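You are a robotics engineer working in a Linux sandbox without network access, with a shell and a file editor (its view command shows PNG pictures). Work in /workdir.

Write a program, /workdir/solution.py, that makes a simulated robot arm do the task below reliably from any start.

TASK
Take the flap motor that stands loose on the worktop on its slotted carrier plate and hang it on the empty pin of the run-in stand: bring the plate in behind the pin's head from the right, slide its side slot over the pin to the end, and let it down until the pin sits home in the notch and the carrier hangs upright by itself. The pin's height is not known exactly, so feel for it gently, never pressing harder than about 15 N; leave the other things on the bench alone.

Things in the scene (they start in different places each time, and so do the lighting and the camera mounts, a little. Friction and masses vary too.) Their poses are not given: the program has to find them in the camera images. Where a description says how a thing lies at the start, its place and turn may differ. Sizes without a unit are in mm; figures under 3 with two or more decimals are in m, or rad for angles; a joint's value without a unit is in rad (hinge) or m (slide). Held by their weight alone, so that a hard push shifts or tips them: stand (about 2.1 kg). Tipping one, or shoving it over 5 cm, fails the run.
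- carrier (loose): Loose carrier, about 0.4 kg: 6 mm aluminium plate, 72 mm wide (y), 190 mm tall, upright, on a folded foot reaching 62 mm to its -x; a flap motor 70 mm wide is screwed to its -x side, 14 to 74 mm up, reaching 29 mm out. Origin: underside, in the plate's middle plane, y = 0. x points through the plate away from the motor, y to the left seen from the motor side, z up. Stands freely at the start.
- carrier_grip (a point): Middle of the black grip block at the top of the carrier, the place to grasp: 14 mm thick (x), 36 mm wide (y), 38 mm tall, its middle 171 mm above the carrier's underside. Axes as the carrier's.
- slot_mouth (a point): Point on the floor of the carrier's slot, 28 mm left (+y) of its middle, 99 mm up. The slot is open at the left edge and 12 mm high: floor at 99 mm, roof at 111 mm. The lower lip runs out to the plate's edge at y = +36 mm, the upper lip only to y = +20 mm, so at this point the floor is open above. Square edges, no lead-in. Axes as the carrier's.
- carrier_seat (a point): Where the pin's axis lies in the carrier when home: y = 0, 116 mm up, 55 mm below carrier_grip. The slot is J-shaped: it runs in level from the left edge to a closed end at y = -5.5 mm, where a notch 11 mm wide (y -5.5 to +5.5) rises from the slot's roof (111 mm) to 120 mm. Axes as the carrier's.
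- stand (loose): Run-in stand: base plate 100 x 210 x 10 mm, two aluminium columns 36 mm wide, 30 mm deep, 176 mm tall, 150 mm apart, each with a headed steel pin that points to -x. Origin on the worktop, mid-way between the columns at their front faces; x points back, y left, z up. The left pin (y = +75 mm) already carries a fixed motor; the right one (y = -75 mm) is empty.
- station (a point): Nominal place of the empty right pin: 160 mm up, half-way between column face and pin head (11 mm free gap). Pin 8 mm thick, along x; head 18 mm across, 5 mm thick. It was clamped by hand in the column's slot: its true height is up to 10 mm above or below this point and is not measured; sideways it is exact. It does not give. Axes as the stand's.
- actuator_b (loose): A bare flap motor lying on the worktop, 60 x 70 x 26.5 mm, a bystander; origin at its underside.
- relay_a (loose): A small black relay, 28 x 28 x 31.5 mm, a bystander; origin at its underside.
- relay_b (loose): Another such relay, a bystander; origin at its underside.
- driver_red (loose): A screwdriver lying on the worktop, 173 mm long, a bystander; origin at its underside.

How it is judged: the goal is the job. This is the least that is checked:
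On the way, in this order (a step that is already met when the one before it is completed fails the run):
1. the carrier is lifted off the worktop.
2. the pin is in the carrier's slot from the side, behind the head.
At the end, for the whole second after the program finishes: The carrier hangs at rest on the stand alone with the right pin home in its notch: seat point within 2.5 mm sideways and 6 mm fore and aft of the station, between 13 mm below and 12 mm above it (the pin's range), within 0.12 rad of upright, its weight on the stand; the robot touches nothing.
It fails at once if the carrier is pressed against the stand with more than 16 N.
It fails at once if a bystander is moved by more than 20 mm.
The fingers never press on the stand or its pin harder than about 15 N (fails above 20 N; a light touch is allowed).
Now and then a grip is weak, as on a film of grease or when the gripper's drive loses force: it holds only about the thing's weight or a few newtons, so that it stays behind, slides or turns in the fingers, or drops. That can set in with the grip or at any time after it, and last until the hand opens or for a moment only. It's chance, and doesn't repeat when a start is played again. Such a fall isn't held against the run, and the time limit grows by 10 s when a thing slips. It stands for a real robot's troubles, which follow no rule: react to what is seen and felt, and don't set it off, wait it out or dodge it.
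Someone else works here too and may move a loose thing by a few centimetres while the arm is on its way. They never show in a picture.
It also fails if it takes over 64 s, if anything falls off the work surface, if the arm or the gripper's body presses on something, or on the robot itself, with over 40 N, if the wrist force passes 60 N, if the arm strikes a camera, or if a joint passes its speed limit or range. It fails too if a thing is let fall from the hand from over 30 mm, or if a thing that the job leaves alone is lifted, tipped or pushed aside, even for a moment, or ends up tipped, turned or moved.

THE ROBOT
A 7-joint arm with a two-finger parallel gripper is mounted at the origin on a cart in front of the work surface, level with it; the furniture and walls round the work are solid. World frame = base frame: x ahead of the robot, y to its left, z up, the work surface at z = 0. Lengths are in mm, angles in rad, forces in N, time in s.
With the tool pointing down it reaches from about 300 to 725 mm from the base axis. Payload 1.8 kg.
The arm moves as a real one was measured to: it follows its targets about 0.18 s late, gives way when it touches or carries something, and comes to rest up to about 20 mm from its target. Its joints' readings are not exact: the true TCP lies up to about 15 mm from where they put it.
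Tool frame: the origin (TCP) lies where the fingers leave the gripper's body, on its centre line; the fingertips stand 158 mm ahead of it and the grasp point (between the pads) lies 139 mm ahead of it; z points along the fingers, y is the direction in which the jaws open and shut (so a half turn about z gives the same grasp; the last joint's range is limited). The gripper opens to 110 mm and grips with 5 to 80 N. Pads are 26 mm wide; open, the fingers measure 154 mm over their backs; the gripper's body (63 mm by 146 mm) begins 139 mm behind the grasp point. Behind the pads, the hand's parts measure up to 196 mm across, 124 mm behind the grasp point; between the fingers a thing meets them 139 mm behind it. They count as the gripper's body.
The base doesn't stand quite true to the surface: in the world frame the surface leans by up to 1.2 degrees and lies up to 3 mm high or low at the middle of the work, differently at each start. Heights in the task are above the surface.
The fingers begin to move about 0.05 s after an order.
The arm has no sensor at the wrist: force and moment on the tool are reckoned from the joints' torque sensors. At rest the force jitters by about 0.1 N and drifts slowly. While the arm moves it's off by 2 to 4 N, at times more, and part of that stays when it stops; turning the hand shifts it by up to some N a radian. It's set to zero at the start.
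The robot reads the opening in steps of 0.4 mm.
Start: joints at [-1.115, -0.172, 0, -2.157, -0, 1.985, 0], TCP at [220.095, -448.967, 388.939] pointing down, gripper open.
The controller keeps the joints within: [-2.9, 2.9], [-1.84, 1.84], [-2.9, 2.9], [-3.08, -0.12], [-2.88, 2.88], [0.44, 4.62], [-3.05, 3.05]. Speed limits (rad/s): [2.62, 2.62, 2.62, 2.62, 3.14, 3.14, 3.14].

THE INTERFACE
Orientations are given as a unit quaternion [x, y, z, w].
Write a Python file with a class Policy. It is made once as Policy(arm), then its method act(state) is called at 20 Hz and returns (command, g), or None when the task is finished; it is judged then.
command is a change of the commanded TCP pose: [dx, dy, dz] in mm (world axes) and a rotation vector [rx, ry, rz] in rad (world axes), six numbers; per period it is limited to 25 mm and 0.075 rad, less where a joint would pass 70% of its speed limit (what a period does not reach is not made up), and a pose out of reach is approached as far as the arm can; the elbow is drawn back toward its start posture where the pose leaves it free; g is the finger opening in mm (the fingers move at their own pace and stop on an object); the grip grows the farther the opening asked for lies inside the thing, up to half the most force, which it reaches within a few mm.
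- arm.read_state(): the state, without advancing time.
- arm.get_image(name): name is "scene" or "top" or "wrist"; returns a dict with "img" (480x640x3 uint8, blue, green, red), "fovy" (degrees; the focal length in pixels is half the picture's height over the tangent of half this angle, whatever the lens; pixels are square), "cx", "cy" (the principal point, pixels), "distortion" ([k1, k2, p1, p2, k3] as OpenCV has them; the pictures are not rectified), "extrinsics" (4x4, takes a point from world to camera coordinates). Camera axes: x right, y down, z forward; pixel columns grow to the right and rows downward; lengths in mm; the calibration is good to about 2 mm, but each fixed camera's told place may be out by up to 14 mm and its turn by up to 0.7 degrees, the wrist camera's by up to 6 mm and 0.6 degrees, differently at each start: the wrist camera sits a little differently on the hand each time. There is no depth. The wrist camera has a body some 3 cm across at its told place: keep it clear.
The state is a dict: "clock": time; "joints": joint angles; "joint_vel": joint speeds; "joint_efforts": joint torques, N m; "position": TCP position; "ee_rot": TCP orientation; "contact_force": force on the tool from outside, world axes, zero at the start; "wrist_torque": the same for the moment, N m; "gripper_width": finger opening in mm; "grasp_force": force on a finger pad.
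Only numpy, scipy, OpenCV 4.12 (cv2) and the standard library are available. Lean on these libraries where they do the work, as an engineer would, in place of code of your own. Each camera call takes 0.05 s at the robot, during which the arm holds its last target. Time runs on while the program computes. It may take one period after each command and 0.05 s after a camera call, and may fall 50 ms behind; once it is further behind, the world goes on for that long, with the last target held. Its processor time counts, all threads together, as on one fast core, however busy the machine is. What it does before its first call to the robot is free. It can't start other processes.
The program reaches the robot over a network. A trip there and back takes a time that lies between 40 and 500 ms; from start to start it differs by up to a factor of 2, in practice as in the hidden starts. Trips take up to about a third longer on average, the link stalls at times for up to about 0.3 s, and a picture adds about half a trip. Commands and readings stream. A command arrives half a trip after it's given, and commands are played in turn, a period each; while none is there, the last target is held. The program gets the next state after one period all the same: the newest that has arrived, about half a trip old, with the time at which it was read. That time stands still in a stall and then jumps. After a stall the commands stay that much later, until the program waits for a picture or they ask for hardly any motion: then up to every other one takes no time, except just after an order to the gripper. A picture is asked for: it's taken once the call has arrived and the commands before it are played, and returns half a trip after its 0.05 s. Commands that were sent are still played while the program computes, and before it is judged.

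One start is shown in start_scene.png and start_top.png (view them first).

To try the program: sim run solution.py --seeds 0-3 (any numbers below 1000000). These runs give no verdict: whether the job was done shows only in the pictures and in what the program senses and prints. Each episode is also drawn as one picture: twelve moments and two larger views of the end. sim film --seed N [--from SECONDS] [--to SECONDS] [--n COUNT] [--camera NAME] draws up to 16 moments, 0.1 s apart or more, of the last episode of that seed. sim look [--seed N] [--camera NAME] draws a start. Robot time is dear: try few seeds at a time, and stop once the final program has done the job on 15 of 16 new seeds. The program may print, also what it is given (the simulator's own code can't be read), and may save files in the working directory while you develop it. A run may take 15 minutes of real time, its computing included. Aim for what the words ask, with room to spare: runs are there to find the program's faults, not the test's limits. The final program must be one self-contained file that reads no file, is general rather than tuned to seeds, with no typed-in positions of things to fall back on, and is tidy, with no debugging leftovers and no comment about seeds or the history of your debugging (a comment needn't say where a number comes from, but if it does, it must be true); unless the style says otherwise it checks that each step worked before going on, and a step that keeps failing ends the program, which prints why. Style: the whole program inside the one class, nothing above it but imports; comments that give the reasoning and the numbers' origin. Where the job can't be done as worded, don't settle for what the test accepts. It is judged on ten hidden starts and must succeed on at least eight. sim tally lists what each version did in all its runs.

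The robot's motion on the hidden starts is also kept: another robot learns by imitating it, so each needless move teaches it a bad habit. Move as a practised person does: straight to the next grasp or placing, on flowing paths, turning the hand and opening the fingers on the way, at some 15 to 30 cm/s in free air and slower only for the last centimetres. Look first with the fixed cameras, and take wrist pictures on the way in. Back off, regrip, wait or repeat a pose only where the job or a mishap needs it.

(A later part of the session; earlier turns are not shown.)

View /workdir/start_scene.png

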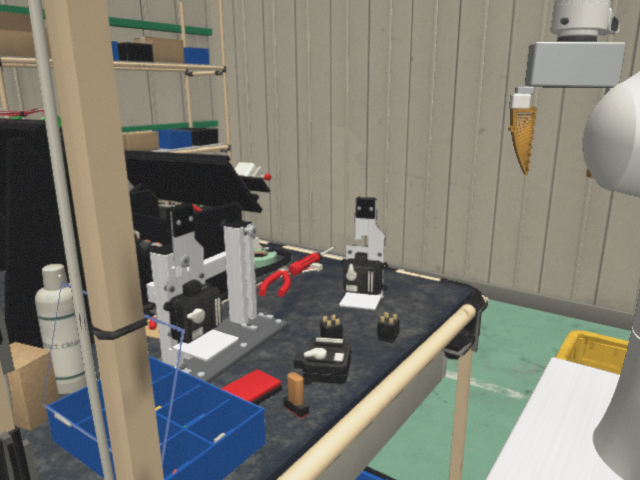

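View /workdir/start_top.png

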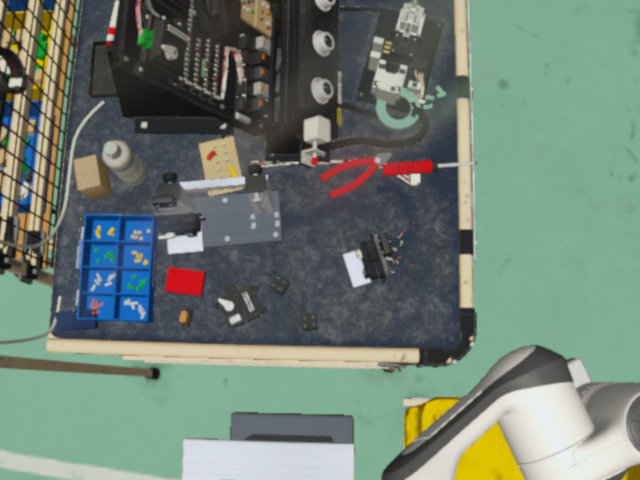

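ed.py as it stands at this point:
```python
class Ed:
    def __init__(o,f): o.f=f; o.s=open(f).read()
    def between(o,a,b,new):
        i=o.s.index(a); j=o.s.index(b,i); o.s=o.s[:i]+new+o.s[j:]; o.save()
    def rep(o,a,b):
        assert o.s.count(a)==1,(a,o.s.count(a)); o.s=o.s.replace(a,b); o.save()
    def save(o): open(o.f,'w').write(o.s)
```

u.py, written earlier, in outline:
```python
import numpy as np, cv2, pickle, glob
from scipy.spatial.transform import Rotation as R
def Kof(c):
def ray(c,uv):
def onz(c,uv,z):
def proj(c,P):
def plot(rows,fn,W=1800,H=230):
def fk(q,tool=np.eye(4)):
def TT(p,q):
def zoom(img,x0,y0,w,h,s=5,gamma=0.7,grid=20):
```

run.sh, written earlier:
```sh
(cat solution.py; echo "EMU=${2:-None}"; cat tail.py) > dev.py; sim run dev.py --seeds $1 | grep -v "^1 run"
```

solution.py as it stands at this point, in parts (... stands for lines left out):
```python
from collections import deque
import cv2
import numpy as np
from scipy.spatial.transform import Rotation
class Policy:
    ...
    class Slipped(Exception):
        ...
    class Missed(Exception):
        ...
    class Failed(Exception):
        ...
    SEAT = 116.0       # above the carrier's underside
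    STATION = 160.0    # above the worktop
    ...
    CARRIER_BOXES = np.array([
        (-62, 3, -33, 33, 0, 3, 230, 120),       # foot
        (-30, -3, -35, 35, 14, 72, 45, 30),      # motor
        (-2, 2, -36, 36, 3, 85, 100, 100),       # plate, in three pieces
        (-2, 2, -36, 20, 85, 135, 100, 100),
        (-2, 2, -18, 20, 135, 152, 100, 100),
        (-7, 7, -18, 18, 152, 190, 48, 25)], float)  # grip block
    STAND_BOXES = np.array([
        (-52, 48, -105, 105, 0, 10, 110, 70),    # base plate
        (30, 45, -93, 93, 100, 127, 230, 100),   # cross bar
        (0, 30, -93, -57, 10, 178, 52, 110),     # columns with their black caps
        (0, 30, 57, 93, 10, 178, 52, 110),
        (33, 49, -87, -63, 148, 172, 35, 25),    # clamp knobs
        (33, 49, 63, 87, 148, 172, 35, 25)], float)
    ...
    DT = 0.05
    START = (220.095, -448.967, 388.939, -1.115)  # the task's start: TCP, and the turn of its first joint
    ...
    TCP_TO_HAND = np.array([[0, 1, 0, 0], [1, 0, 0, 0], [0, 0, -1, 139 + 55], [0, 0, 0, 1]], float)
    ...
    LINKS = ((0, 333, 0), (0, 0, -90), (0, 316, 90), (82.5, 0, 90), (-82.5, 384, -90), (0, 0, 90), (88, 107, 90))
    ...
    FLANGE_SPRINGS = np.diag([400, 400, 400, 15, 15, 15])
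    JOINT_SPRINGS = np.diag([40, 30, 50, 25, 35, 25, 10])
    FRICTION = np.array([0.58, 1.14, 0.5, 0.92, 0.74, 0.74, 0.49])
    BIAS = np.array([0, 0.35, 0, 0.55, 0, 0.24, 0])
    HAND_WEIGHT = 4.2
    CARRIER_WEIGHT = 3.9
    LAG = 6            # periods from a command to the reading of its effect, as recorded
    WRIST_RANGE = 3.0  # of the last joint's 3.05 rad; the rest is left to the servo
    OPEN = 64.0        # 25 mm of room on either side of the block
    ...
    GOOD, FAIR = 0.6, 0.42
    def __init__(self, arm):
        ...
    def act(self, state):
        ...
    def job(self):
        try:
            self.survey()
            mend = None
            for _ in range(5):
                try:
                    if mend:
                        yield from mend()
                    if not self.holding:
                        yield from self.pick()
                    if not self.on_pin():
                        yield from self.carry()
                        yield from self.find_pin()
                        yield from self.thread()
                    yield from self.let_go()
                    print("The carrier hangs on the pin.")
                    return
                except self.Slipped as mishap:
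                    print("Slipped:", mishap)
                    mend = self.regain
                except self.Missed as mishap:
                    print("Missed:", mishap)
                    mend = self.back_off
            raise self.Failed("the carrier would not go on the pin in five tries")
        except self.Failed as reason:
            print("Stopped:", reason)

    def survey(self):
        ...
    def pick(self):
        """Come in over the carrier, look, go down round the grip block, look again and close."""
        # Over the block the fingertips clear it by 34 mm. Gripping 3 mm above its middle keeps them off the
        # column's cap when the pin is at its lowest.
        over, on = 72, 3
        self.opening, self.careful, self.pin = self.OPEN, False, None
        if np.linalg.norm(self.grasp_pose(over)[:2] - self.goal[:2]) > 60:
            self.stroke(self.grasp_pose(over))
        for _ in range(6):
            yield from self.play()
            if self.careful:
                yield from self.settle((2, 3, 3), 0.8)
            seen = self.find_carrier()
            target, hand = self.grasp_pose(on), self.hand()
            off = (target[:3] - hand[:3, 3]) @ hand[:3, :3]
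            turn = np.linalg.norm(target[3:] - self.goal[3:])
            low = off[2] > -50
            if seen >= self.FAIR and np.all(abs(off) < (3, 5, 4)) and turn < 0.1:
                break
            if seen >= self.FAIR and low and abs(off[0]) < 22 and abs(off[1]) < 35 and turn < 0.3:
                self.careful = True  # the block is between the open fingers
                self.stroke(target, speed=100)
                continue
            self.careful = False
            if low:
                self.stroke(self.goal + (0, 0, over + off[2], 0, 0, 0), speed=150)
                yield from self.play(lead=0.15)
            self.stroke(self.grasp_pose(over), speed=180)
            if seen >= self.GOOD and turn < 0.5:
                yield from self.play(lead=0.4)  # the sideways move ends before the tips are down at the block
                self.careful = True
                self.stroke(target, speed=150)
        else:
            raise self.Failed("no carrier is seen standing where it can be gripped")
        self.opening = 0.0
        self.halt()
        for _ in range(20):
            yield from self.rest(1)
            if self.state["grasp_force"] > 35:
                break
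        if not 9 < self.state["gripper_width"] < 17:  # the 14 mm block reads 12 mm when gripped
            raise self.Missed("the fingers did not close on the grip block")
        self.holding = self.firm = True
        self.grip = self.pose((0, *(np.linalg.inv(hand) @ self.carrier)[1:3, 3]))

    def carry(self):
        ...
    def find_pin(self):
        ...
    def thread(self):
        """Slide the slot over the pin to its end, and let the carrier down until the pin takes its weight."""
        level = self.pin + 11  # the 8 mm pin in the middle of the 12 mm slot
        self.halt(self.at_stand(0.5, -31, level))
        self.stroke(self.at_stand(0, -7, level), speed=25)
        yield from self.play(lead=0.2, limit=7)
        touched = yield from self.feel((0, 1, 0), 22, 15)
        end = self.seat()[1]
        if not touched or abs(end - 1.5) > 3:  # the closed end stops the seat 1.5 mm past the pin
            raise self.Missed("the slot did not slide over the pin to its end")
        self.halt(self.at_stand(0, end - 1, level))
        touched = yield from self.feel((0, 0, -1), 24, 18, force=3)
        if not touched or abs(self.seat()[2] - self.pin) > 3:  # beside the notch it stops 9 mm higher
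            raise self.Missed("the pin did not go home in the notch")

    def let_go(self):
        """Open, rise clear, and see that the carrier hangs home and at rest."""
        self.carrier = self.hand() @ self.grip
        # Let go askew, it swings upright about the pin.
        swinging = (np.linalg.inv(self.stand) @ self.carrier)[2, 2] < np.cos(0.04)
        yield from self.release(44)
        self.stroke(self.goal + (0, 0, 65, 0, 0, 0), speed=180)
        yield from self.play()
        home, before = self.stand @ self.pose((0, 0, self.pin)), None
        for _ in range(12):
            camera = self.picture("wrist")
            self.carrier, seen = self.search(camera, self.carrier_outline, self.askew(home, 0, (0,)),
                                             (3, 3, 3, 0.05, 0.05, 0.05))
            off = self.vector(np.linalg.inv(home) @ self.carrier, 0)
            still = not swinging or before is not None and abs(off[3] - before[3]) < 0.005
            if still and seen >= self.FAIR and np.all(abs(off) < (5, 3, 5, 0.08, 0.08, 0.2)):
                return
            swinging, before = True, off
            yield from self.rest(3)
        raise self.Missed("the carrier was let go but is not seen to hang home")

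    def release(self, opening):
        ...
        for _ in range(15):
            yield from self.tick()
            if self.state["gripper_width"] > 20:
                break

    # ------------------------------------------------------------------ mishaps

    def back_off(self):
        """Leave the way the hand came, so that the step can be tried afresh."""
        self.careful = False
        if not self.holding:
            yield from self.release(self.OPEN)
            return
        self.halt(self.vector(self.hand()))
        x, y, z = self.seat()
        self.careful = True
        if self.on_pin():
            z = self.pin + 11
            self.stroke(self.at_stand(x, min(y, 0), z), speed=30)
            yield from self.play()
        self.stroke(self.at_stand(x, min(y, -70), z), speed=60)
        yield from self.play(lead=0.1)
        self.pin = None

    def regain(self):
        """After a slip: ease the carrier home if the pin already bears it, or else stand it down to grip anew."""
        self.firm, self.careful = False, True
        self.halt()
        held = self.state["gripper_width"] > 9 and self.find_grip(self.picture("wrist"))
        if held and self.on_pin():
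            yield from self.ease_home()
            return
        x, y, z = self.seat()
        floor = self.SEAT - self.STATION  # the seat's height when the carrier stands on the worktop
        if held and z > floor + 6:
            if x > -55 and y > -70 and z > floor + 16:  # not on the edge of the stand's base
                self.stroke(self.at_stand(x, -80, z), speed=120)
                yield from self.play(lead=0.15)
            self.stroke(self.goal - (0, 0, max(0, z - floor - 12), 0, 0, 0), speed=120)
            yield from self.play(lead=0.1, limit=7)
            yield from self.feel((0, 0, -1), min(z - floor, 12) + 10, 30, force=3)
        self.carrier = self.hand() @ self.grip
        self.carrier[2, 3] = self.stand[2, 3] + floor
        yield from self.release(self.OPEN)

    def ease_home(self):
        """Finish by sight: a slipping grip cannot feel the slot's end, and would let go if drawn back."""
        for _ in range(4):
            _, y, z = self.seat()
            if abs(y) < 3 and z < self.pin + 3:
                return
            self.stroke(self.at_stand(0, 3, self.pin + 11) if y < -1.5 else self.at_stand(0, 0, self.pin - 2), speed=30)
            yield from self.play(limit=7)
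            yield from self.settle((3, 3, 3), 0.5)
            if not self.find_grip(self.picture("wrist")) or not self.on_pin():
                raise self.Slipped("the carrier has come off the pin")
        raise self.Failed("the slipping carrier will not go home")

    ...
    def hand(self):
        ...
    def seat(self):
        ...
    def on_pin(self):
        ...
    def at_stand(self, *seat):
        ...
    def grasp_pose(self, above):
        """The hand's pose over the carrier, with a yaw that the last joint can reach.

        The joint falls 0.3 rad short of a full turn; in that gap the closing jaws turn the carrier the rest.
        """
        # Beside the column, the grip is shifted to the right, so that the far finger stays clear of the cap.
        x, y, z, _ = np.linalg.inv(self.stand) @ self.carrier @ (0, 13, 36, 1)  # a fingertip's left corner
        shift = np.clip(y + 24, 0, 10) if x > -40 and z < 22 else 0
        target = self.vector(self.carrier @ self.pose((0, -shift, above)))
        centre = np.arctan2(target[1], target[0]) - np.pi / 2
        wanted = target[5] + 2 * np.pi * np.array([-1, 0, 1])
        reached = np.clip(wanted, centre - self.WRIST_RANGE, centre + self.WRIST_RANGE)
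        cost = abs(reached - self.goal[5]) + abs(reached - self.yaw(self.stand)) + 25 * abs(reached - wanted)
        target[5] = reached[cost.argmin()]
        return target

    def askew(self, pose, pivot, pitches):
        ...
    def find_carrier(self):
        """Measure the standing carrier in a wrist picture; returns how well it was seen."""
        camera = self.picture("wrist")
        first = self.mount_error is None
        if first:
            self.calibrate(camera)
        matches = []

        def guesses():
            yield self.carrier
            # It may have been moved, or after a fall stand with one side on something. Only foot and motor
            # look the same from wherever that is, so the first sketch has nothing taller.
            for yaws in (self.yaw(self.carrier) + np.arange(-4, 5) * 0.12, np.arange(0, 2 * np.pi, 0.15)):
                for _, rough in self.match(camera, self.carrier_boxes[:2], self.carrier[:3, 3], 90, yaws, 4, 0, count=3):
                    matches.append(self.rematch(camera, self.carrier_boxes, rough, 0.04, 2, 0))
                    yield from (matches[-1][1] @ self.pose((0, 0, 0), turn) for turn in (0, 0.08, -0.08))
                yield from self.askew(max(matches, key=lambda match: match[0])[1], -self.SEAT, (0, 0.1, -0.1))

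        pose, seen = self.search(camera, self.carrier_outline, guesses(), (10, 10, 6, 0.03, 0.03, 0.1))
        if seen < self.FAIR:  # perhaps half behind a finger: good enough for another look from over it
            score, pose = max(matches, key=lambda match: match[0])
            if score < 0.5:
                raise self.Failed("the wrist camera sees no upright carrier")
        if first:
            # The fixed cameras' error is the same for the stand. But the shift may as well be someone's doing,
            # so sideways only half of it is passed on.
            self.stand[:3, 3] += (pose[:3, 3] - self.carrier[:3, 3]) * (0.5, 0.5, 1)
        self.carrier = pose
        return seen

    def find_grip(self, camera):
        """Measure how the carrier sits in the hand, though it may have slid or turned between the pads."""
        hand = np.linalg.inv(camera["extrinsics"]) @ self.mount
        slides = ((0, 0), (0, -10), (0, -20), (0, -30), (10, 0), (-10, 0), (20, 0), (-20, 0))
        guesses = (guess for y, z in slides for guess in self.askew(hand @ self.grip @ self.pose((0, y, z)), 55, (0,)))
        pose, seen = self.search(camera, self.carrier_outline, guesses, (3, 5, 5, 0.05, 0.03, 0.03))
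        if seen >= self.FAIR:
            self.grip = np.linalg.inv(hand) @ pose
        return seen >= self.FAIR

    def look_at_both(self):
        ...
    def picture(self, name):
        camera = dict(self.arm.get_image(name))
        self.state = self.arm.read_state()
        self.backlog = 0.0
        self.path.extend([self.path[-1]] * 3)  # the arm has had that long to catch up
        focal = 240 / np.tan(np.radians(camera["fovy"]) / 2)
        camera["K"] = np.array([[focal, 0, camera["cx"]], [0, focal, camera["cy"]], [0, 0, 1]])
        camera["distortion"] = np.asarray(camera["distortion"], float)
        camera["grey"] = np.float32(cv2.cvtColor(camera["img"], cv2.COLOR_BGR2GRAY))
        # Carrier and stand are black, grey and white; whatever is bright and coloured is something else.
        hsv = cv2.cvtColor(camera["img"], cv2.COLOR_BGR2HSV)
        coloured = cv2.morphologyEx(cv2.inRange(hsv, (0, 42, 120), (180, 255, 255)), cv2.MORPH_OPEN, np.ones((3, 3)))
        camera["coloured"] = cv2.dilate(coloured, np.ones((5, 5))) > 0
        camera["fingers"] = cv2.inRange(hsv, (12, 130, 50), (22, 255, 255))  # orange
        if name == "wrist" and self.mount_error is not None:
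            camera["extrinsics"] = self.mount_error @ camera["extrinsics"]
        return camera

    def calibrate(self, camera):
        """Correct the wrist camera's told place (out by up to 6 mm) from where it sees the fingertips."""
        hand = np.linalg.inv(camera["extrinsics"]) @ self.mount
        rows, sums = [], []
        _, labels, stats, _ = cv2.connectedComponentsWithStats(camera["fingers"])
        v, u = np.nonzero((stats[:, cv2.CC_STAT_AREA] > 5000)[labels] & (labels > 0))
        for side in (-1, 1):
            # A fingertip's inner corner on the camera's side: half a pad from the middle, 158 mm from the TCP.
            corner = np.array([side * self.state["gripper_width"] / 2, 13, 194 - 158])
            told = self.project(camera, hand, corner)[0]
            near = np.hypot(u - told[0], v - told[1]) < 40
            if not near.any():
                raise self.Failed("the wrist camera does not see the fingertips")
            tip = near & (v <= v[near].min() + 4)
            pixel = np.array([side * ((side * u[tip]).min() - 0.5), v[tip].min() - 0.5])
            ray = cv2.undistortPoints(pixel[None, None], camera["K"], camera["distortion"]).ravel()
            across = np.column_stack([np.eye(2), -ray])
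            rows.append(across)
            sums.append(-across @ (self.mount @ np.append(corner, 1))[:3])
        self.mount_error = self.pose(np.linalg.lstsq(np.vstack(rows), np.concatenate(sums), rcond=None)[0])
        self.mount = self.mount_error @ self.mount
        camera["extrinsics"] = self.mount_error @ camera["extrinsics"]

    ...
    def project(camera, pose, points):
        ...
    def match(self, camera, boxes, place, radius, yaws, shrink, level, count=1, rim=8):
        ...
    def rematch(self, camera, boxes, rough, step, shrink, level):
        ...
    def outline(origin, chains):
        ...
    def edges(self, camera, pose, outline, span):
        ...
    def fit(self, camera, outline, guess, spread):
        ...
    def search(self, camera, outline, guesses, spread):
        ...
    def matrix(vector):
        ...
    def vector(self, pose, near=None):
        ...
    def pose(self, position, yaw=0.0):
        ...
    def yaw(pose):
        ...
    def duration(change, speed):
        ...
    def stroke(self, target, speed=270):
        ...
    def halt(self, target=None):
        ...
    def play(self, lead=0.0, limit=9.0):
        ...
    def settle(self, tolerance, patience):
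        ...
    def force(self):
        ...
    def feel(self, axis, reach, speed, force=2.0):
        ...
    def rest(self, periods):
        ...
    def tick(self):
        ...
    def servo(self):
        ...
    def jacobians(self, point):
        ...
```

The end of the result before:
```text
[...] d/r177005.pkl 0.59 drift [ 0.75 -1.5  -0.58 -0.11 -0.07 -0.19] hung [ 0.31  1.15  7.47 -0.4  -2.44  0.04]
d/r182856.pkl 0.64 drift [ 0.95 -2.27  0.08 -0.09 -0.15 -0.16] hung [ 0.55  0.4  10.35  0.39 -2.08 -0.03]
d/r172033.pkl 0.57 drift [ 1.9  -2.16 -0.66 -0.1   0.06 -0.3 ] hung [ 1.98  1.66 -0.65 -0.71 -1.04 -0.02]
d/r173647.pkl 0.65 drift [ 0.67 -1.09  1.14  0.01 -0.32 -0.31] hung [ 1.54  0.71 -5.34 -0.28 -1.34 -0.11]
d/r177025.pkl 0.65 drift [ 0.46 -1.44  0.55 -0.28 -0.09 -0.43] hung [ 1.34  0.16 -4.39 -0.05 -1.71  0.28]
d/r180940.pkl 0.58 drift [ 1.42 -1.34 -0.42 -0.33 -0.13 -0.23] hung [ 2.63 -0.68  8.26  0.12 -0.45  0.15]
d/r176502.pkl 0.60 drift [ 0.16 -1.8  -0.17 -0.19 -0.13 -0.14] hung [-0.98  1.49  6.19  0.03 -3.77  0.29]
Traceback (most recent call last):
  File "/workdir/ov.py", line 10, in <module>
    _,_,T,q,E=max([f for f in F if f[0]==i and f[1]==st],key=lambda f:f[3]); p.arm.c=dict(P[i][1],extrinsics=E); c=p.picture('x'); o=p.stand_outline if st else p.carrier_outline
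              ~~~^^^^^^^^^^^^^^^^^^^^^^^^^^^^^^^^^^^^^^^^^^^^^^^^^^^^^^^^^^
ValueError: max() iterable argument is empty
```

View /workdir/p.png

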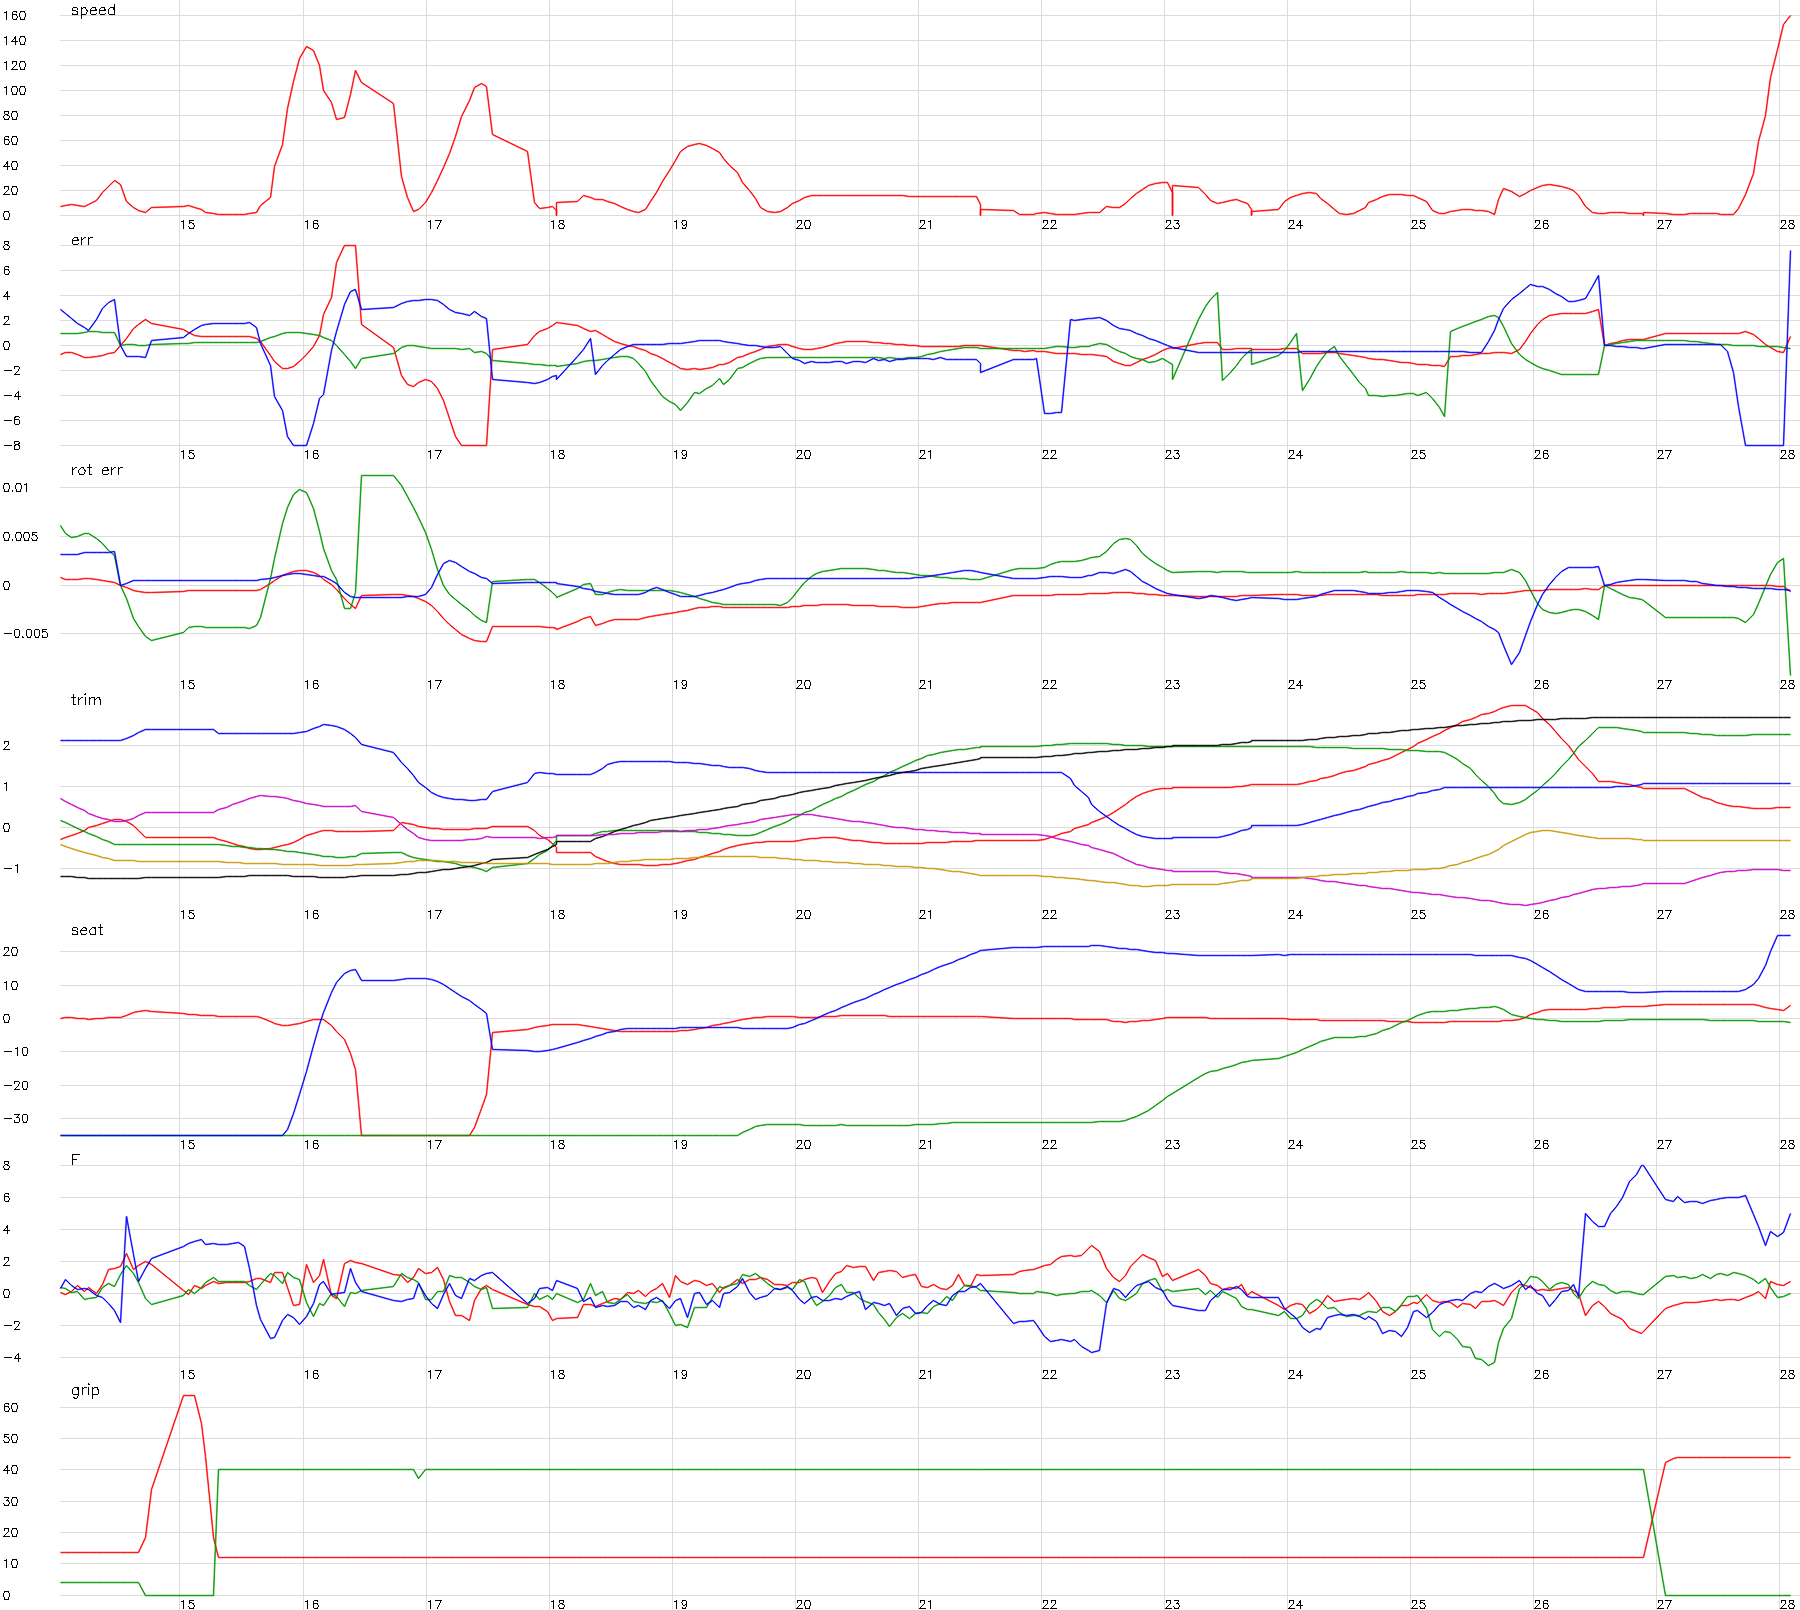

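```bash
cd /workdir; python3 - <<'E'
from ed import Ed
e=Ed('solution.py')
e.rep('''                    if not self.on_pin():
                        yield from self.carry()''','''                    if self.on_pin():
                        yield from self.ease_home()
                    else:
                        yield from self.carry()''')
e.rep("self.opening, self.careful, self.pin = self.OPEN, False, None","self.opening, self.careful = self.OPEN, False")
e.rep("        if not touched or abs(end - 1.5) > 3:  # the closed end stops the seat 1.5 mm past the pin","        # The closed end stops the seat 1.5 mm past the pin; play in the joints adds up to 1.5 mm to the reading.\n        if not touched or not -1.5 < end < 5.5:")
e.between("        home, before = self.stand @","            self.carrier, seen = self.search(camera, self.carrier_outline, self.askew(home",'''        before = None
        for _ in range(12):
            camera = self.picture("wrist")
            self.stand, _ = self.fit(camera, self.stand_outline, self.stand, (3, 3, 2, 0.01, 0.01, 0.02))
            home = self.stand @ self.pose((0, 0, self.pin))
''')
e.between("    def back_off","    def regain",'''    def back_off(self):
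        """Leave the way the hand came, unless the pin is in the slot: from there the way home is shorter."""
        if not self.holding:
            yield from self.release(self.OPEN)
            return
        self.halt(self.vector(self.hand()))
        yield from self.tick()
        if not self.find_grip(self.picture("wrist")):
            raise self.Slipped("the carrier is not seen in the fingers")
        if not self.on_pin():
            x, y, z = self.seat()
            self.stroke(self.at_stand(x, min(y, -70), z), speed=60)
            yield from self.play(lead=0.1)

''')
e.rep('''"""After a slip: ease the carrier home if the pin already bears it, or else stand it down to grip anew."""''','''"""After a slip, stand the carrier down so that it can be gripped anew, unless the pin already bears it."""''')
e.rep("            yield from self.ease_home()\n            return\n","            return\n")
e.rep('''"""Finish by sight: a slipping grip cannot feel the slot's end, and would let go if drawn back."""
''','''"""Finish by sight: a slipping grip cannot feel the slot's end, and would let go if drawn back."""
        self.careful = True
''')
E
sh run.sh 15 "('z>5 and y>-130',14.6,99)"; sh run.sh 16 "('y>-36 and z>4',14.6,99)"; sh run.sh 17 "('pin is not None and y>-14',14.1,99)"
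```

```text
seed 15: ran (24.15 s, 3.08 s of it while the program computed)
  peaks (forces smoothed over 0.04 s; joint_speed as a share of its limit): {'wrist_N': 13.01, 'joint_speed': 0.57}
  printed:
    tag 173244
     0.46 survey stand [560.7  25.3 160. ] 0.00 carrier [ 458.6 -209.9  116. ] 1.54
     2.80 mount [-4.9  2.6 -5.2]
     2.80 carrier 0.53 [12.  7. 35.  6. 23.  6.] 61 moved [ -2.4 -18.6  -2.6] 0.05 in hand [-22.2   2.1 -75.7  -1.9   1.3   1.9] cpu 0.32
     3.84 carrier 0.82 [82.] 1 moved [-0.2 -1.1 -2.2] 0.00 in hand [ -0.8  -0.1 -75.2   0.    1.    0.8] cpu 0.01
     5.06 carrier 0.88 [88.] 1 moved [ 0.7  3.1 -1. ] 0.00 in hand [ 1.7 -1.  -1.3 -0.4  0.4  0.1] cpu 0.01
     9.50 EMULATE ('z>5 and y>-130', 14.6, 99) [ -64.7 -126.3   11.1]
    10.17 grip True 56 0.53 [  1.2   5.8 -32.4  -4.2   0.1  -4.3] seat [-54.2 -58.9 -11.3]
    10.17 both [0. 0. 0. 0. 8. 0.] stand moved [  7.4 -12.5  -1.8  -0.6  -0.2   1.5] grip [  1.2   5.8 -32.4  -4.2   0.1  -4.3] seat [-54.2 -58.9 -11.3]
    Slipped: the carrier has shifted in the fingers
    10.47 grip False 56 0.11 [  1.2   5.8 -32.4  -4.2   0.1  -4.3] seat [-51.9 -59.9 -11.5]
    10.94 carrier 0.24 [ 0.  0.  6. 18.  0. 17.] 61 moved [ 11.6 -10.1   0. ] -0.47 in hand [ 11.3  -4.3 -66.1   0.6   1.7 -51.5] cpu 0.36
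    12.31 carrier 0.07 [0. 0. 0. 0. 0. 6.] 61 moved [-14.5 -14.    0. ] -0.36 in hand [ -6.5 -20.3 -72.5   0.3   0.7 -38.7] cpu 0.37
    13.57 carrier 0.11 [ 3. 10.  0.  0.  6.  0.] 61 moved [66.8 23.2  0. ] -0.56 in hand [ 23.7  64.8 -73.4   0.3   0.6 -58.2] cpu 0.33
    14.95 carrier 0.18 [ 6.  6. 17.  0. 17.  6.] 61 moved [20.8  7.2  0. ] 3.04 in hand [ -1.8  22.1 -71.2  -0.6   0.2 302. ] cpu 0.32
    18.27 carrier 0.17 [ 0. 12.  0.  6.  0. 12.] 61 moved [-59.8  -3.9   0. ] -1.96 in hand [ -16.4   69.   -77.1    2.3    0.4 -203. ] cpu 0.33
    22.41 carrier 0.06 [0. 6. 0. 0. 0. 6.] 61 moved [-27.3 -27.4   0. ] -0.48 in hand [-16.  -29.4 -70.8   0.9  -0.7 -45.4] cpu 0.37
    Stopped: no carrier is seen standing where it can be gripped
    22.41 end [-54.7 -84.7 -44.4   0.6   0.2 -84.8] [0. 6.]
seed 15 drawn, picture: /workdir/pics/film_45_15.png
seed 16: ran (23.02 s, 2.6 s of it while the program computed)
  peaks (forces smoothed over 0.04 s; joint_speed as a share of its limit): {'wrist_N': 19.97, 'joint_speed': 0.43}; upsets: ['carrier was moved 20 mm at 1.9 s']
  printed:
    tag 175753
     0.54 survey stand [528.6 -54.7 160. ] -0.03 carrier [ 454.1 -249.4  116. ] -2.66
     2.58 mount [ 0.   6.  -2.2]
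     2.58 carrier 0.82 [ 3. 82.] 2 moved [26.9 -1.3  2.7] -0.03 in hand [-19.1  14.5 -71.3   1.4  -1.7  -2.9] cpu 0.05
     4.00 carrier 0.88 [88.] 1 moved [0.8 1.7 0.9] 0.00 in hand [-2.4 -3.4 -0.9  0.2  0.6  0.6] cpu 0.01
     7.42 both [86. 79.] stand moved [-0.7  1.5 -3.3 -2.5 -0.1 -2.5] grip [ 0.1 -3.2 -3.  -0.3  0.2  0.2] seat [-47.2 -83.3   9.9]
     8.81 both [80. 79.] stand moved [ 0.1  0.4 -0.1 -0.   0.   0.1] grip [ 0.1 -3.1 -3.1 -0.1  0.2  0.2] seat [ -6.7 -65.7  -3.4]
    11.74 EMULATE ('y>-36 and z>4', 14.6, 99) [  3.  -30.3   4.4]
    Slipped: the grip has given way
    12.38 grip True 56 0.46 [ 2.3  5.4 -3.4  9.1 -2.9  4.4] seat [  6.3 -24.3  22.5]
    14.11 feel (0, 0, -1) True from [  8.4 -83.8   1.5] to [  8.3 -83.4  -4.6] dF [ 0.4 -0.  -0.3]
    14.70 carrier 0.35 [5. 0. 0. 0. 3. 0.] 61 moved [79.  83.5  0. ] -0.36 in hand [ 73.7 100.2 -27.2  12.7  -2.8 -31.2] cpu 0.41
    16.96 carrier 0.24 [24. 12. 12. 12. 20.  0.] 61 moved [-9.8 23.8  0. ] 0.33 in hand [-12.1  46.5 -73.5   2.2  -0.7  32.9] cpu 0.39
    18.19 carrier 0.18 [ 0.  0.  6. 12.  6.  0.] 61 moved [ 2.4 -5.4  0. ] 0.00 in hand [  3.3  52.  -74.3   4.2  -1.1   5.9] cpu 0.41
    19.27 carrier 0.18 [ 0.  0.  0. 12. 17.  0.] 61 moved [ 1.7 -0.2  0. ] 0.00 in hand [  5.9  53.1 -74.2   4.4  -1.1   3.6] cpu 0.40
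    20.30 carrier 0.18 [ 0.  0.  0.  0. 17.  0.] 61 moved [-0.2 -1.6  0. ] -0.04 in hand [  5.5  51.1 -74.2   4.4  -1.1  -0.4] cpu 0.39
    21.30 carrier 0.11 [0. 0. 0. 0. 0. 0.] 61 moved [ 5.9 85.2  0. ] 0.08 in hand [  0.7 135.1 -71.5   3.5  -1.1   8.3] cpu 0.39
    Stopped: no carrier is seen standing where it can be gripped
    21.30 end [ 77.3 106.8 -41.4   2.5   0.1   1.4] [0. 0.]
seed 16 drawn, picture: /workdir/pics/film_46_16.png
seed 17: ran (17.27 s, 0.28 s of it while the program computed)
  peaks (forces smoothed over 0.04 s; joint_speed as a share of its limit): {'wrist_N': 10.2, 'joint_speed': 0.31}
  printed:
    tag 175852
     0.53 survey stand [550.4  -3.9 160. ] 0.12 carrier [ 474.6 -179.7  116. ] -0.22
     3.26 mount [ 0.2 -0.6 -5.2]
     3.26 carrier 1.00 [  3. 100.] 2 moved [ 16.  -22.1  -1.4] 0.04 in hand [ 19.4 -20.6 -73.7  -0.6  -0.4   6.1] cpu 0.06
     4.72 carrier 0.94 [94.] 1 moved [-0.1  2.3  0.3] 0.00 in hand [-0.3  0.7 -0.7 -0.2 -0.8  0. ] cpu 0.01
     6.76 both [18.  0. 14. 18. 70. 93.] stand moved [ 10.3 -11.8   1.1   0.   -1.   -1.1] grip [ 0.1  2.  -2.1 -0.  -0.1 -0. ] seat [-59.4 -64.2  11.7]
     7.85 both [ 94. 100.] stand moved [-0.1  0.6 -0.2 -0.1  0.2  0.1] grip [ 0.   2.  -2.2 -0.  -0.1 -0.1] seat [ -5.8 -65.6  -4.2]
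    10.36 feel (0, 0, 1) True from [  1.5 -32.6  -1.9] to [ -1.8 -30.7   6.2] dF [-0.7 -0.1 -2.4]
    11.60 EMULATE ('pin is not None and y>-14', 14.1, 99) [  1.8 -12.9   2.8]
    Slipped: the grip has given way
    12.10 grip True 1 1.00 [ 0.6  2.  -5.6  0.2 -1.2 -0.3] seat [ 1.6 -3.7  2.4]
    12.95 grip True 1 0.73 [ 1.7  1.1 -6.5 -6.5 -2.4 -0.1] seat [3.3 2.9 6.3]
    14.50 grip True 1 0.93 [  1.6   0.6 -11.2  -3.3  -2.6  -0. ] seat [ 1.2  0.3 -5.8]
    The carrier hangs on the pin.
    15.93 end [ 1.5  0.1 -7.   3.3 -1.4 -0.1] [ 61. 100.]
seed 17 drawn, picture: /workdir/pics/film_47_17.png
```

```bash
cd /workdir; sim film --seed 15 --from 9.4 --to 11 --n 12 --camera scene; sim film --seed 16 --from 11.6 --to 15 --n 16 --camera scene; python3 -c "
from u import *
o=[]
for t,ii in (('173244',(3,6,7,8,9,10)),('175753',(6,7,8))):
    L,P,F=pickle.load(open('d/r%s.pkl'%t,'rb')); o+=[P[i][1]['img'] for i in ii]
    if t=='173244': print([(round(l['st']['clock'],2),round(l['st']['grasp_force'],1)) for l in L if 9.4<l['st']['clock']<10.3])
cv2.imwrite('a.png',np.vstack([np.hstack(o[i:i+3]) for i in (0,3,6)]))"; ls pics | grep part
```

View /workdir/a.png

View /workdir/pics/film_46_16.png

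```text
picture: /workdir/pics/part_1_15.png
picture: /workdir/pics/part_2_16.png
[(9.46, 40.0), (9.5, 40.0), (9.56, 40.0), (9.61, 40.0), (9.66, 40.0), (9.69, 40.0), (9.76, 40.0)]
part_0_1.png
part_1_15.png
part_2_16.png
```

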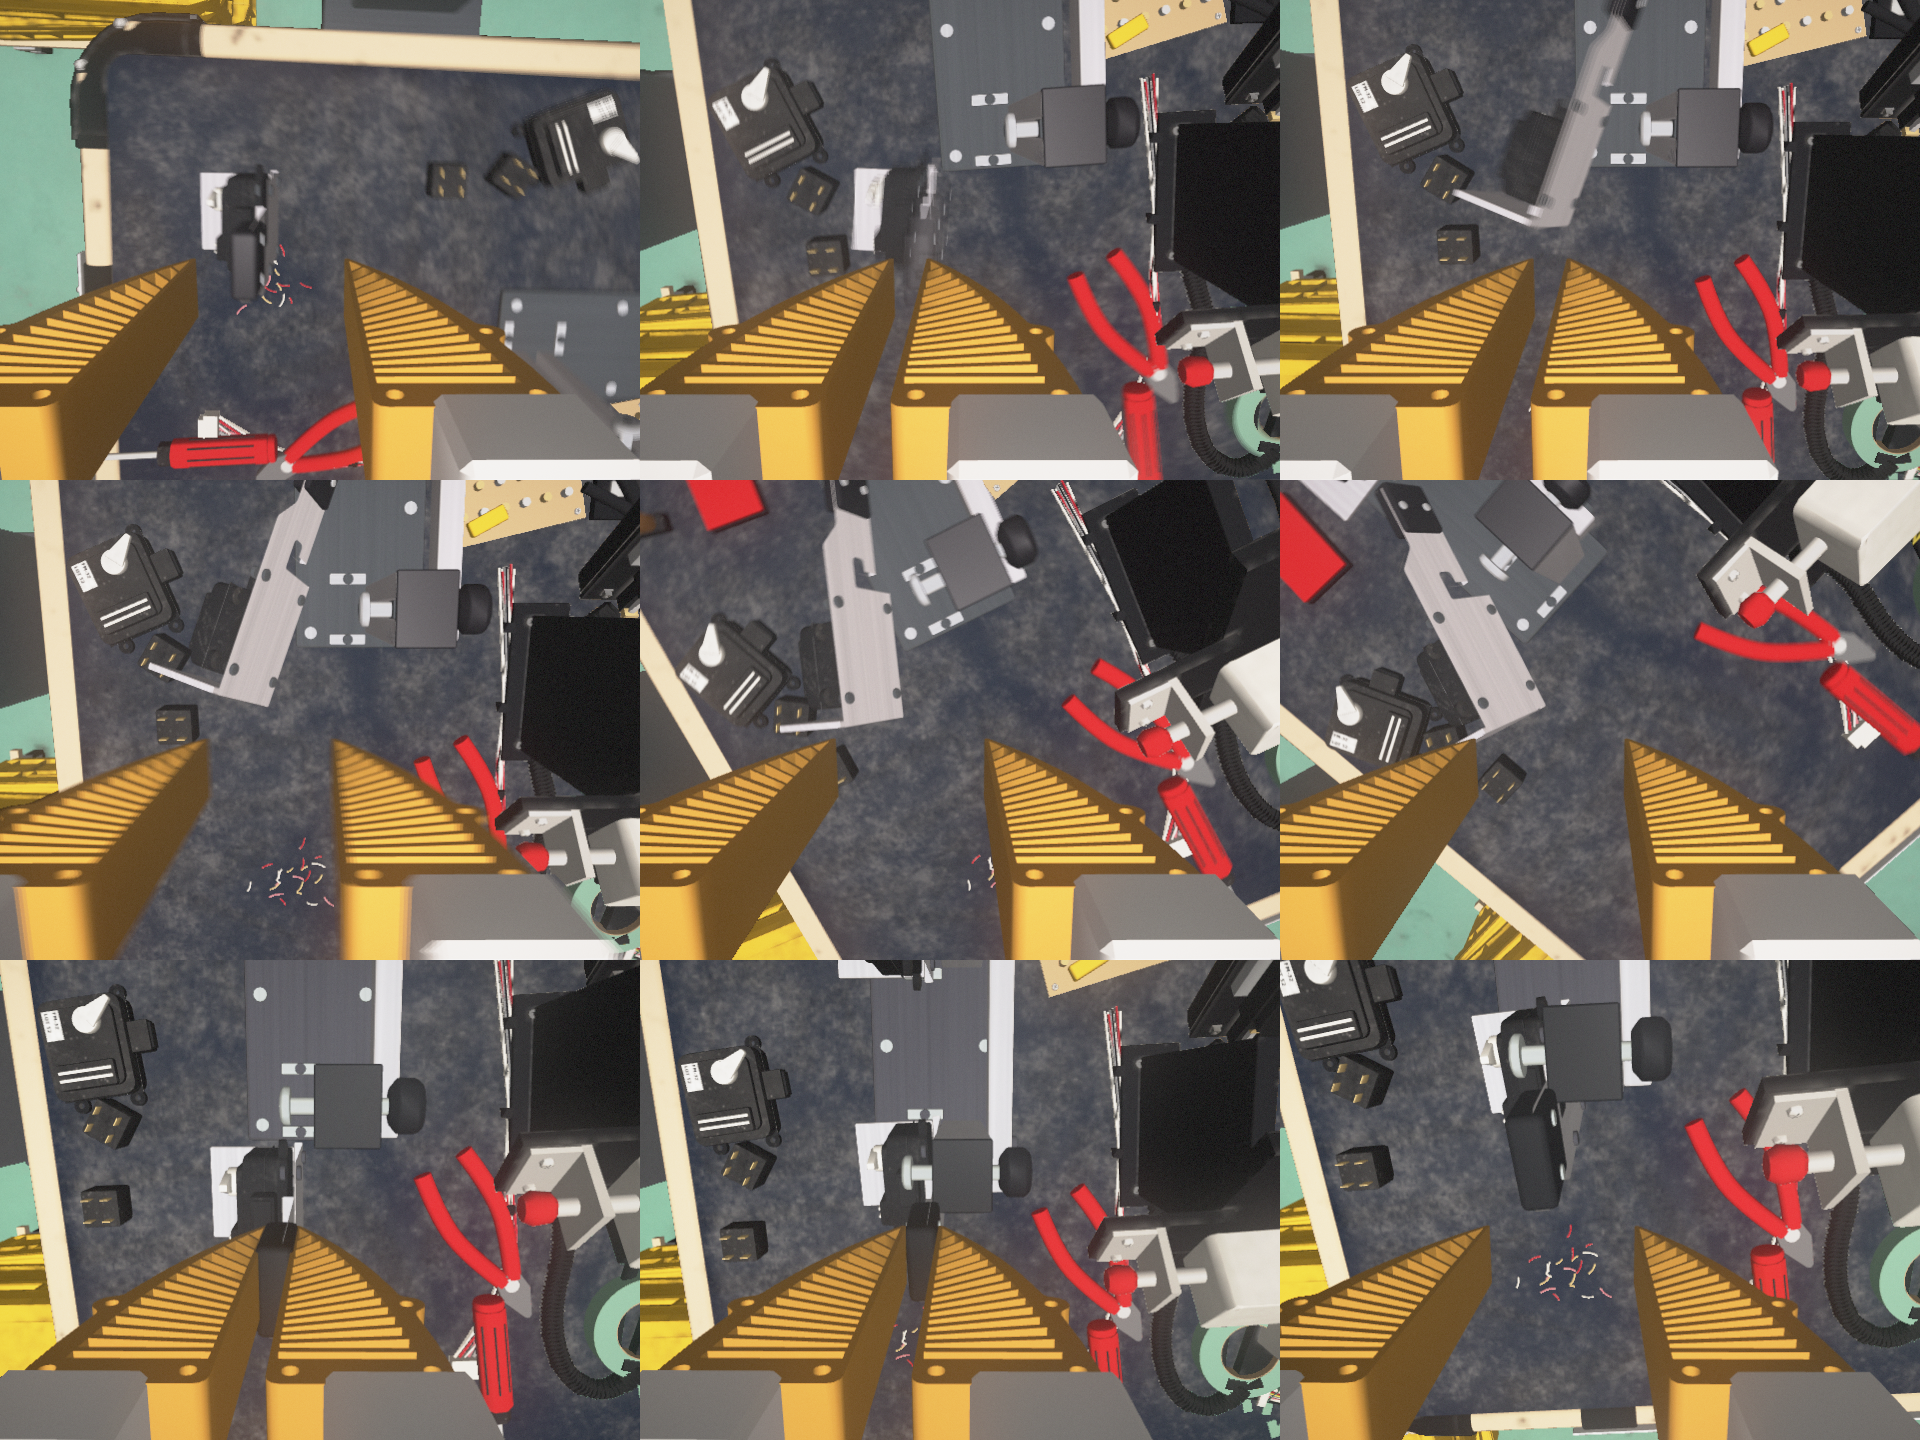

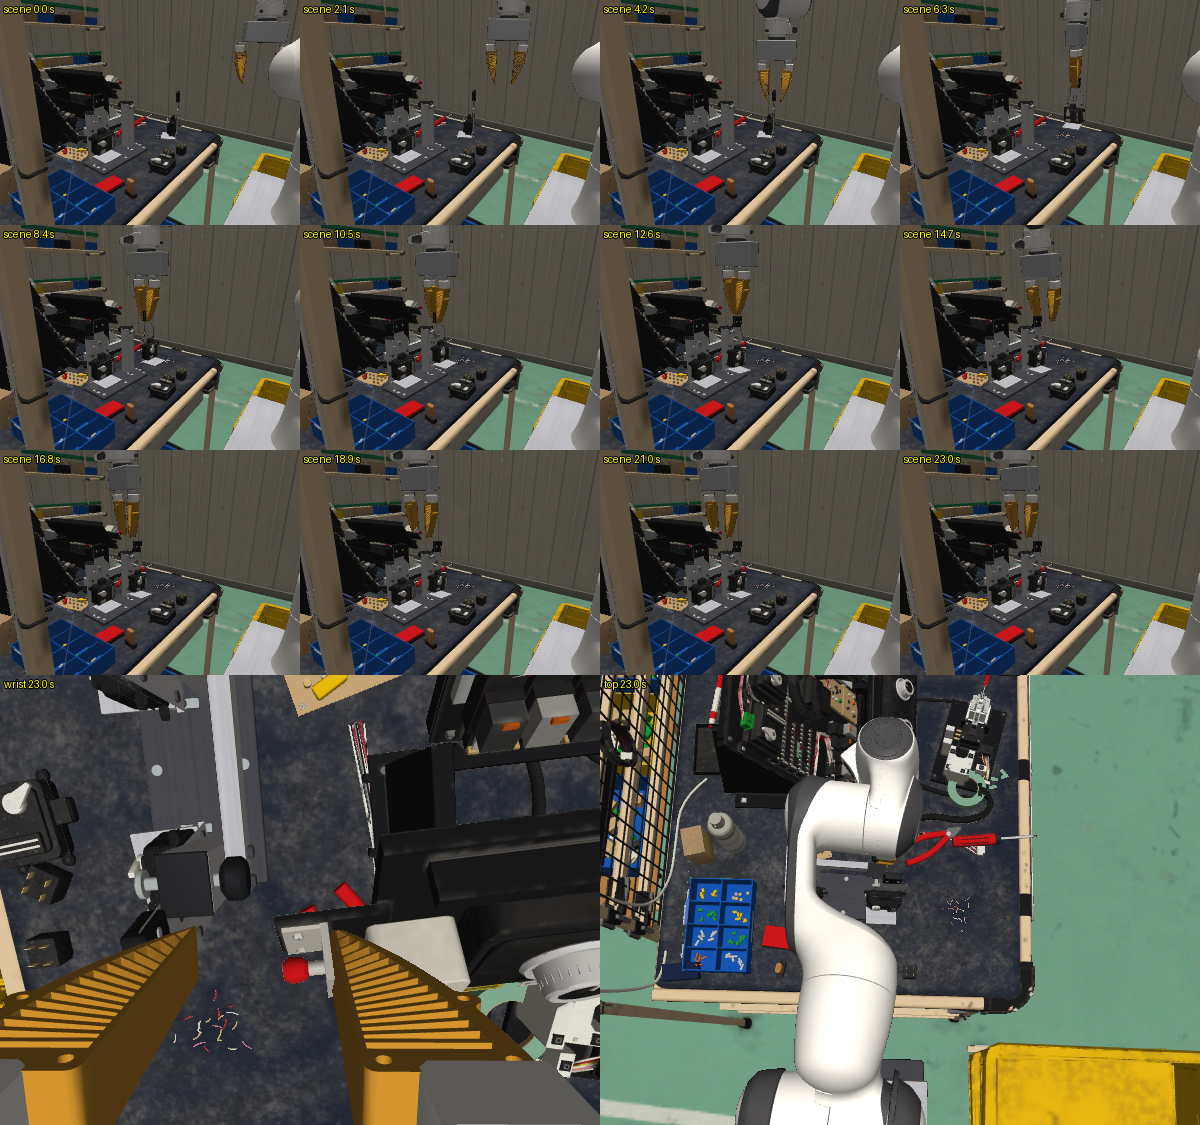

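```bash
cd /workdir; python3 - <<'E'
from ed import Ed
e=Ed('solution.py')
e.between("        # Beside the column, the grip is shifted","        centre = np.arctan2",'''        # A carrier that has fallen beside the column is gripped higher, with the tips 4 mm over the cap.
        x, y, z, _ = np.linalg.inv(self.stand) @ self.carrier @ (0, 13, 36, 1)  # a fingertip's left corner
        if x > -40 and y > -24:
            above = max(above, 22.5 - z)
        target = self.vector(self.carrier @ self.pose((0, 0, above)))
''')
e.rep('''        matches = []

        def guesses():
            yield self.carrier
''','''        else:  # after a fall it may stand partly under the empty pin and its column's cap
            for x, y in (((-11, 5.5), (-9, 9)), ((5.5, 36), (-19, 19))):
                corners = self.project(camera, self.stand, [(i, j, k) for i in x for j in y for k in (-5, 18)])
                cv2.fillConvexPoly(camera["hidden"], cv2.convexHull(np.int32(corners)), 255)
        matches = []

        def guesses():
            yield self.carrier
''')
e.s=e.s.replace('camera["fingers"]','camera["hidden"]').replace("  # orange","  # by the orange fingers")
e.rep('''        if seen >= self.FAIR:
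            self.grip = np.linalg.inv(hand) @ pose
        return seen >= self.FAIR''','''        if seen >= self.GOOD:
            self.grip = np.linalg.inv(hand) @ pose
        return seen >= self.GOOD''')
e.between('''        held = self.state["gripper_width"] > 9 and''',"        self.carrier = self.hand() @ self.grip\n        self.carrier[2, 3]",'''        seen = self.find_grip(self.picture("wrist"))
        held = self.state["gripper_width"] > 9
        if held and seen and self.on_pin():
            return
        x, y, z = self.seat()
        floor = self.SEAT - self.STATION  # the seat's height when the carrier stands on the worktop
        if held and z > floor + 6:
            if seen and x > -55 and y > -70 and z > floor + 16:  # not on the edge of the stand's base
                self.stroke(self.at_stand(x, -80, z), speed=120)
                yield from self.play(lead=0.15)
            quick = max(0, z - floor - 12) if seen else 0
            self.stroke(self.goal - (0, 0, quick, 0, 0, 0), speed=120)
            yield from self.play(lead=0.1, limit=7)
            yield from self.feel((0, 0, -1), z - floor - quick + 18, 30, force=3)
''')
e.rep('''        for _ in range(6):
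            yield from self.play()
            if self.careful:
                yield from self.settle((2, 3, 3), 0.8)
            seen = self.find_carrier()
''','''        doubted = False
        for _ in range(6):
            yield from self.play()
            # The picture must not be blurred, and the last one must show the hand where it will close.
            yield from self.settle((2, 3, 3), 0.8) if self.careful else self.settle((0, 0, 0), 0.1)
            seen = self.find_carrier()
            if seen < self.FAIR and doubted:
                raise self.Failed("the carrier is not seen standing upright")
            doubted = seen < self.FAIR
''')
e.rep("if seen >= self.GOOD and turn < 0.5:","if seen >= 0.5 and turn < 0.5:")
e.rep("if score < 0.5:","if score < 0.6:")
e.rep("no carrier is seen standing where it can be gripped","the fingers could not be brought round the grip block")
E
cat > dbg2.py <<'E'
exec(open('stress.py').read().split('def one')[0])
L,P,F=pickle.load(open('d/r175753.pkl','rb')); S=[x for x in F if x[1]][-1][2]; p.stand=S
for i in (7,8,9):
  E=[x for x in F if x[0]==i][0][4]; p.arm.c=dict(P[i][1],extrinsics=E)
  for g in ((3,-30,-44),(0,-35,-44),(8,-60,-44)):
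    p.carrier=S@p.pose(g)
    try: s=p.find_carrier(); print(i,g,'%.2f'%s,p.vector(np.linalg.inv(S)@p.carrier,0))
    except p.Failed as x: print(i,g,x)
E
python3 dbg2.py
```

```text
7 (3, -30, -44) 0.45 [  4.71   3.57 -42.52  -0.16   0.04   0.09]
7 (0, -35, -44) 0.45 [  4.72   3.58 -42.37  -0.16   0.04   0.09]
7 (8, -60, -44) 0.50 [  6.65  10.55 -49.71  -0.23   0.07   0.1 ]
8 (3, -30, -44) the wrist camera sees no upright carrier
8 (0, -35, -44) 0.43 [ -1.62 -38.16 -41.1    0.04  -0.01   0.09]
8 (8, -60, -44) the wrist camera sees no upright carrier
9 (3, -30, -44) the wrist camera sees no upright carrier
9 (0, -35, -44) the wrist camera sees no upright carrier
9 (8, -60, -44) the wrist camera sees no upright carrier
```

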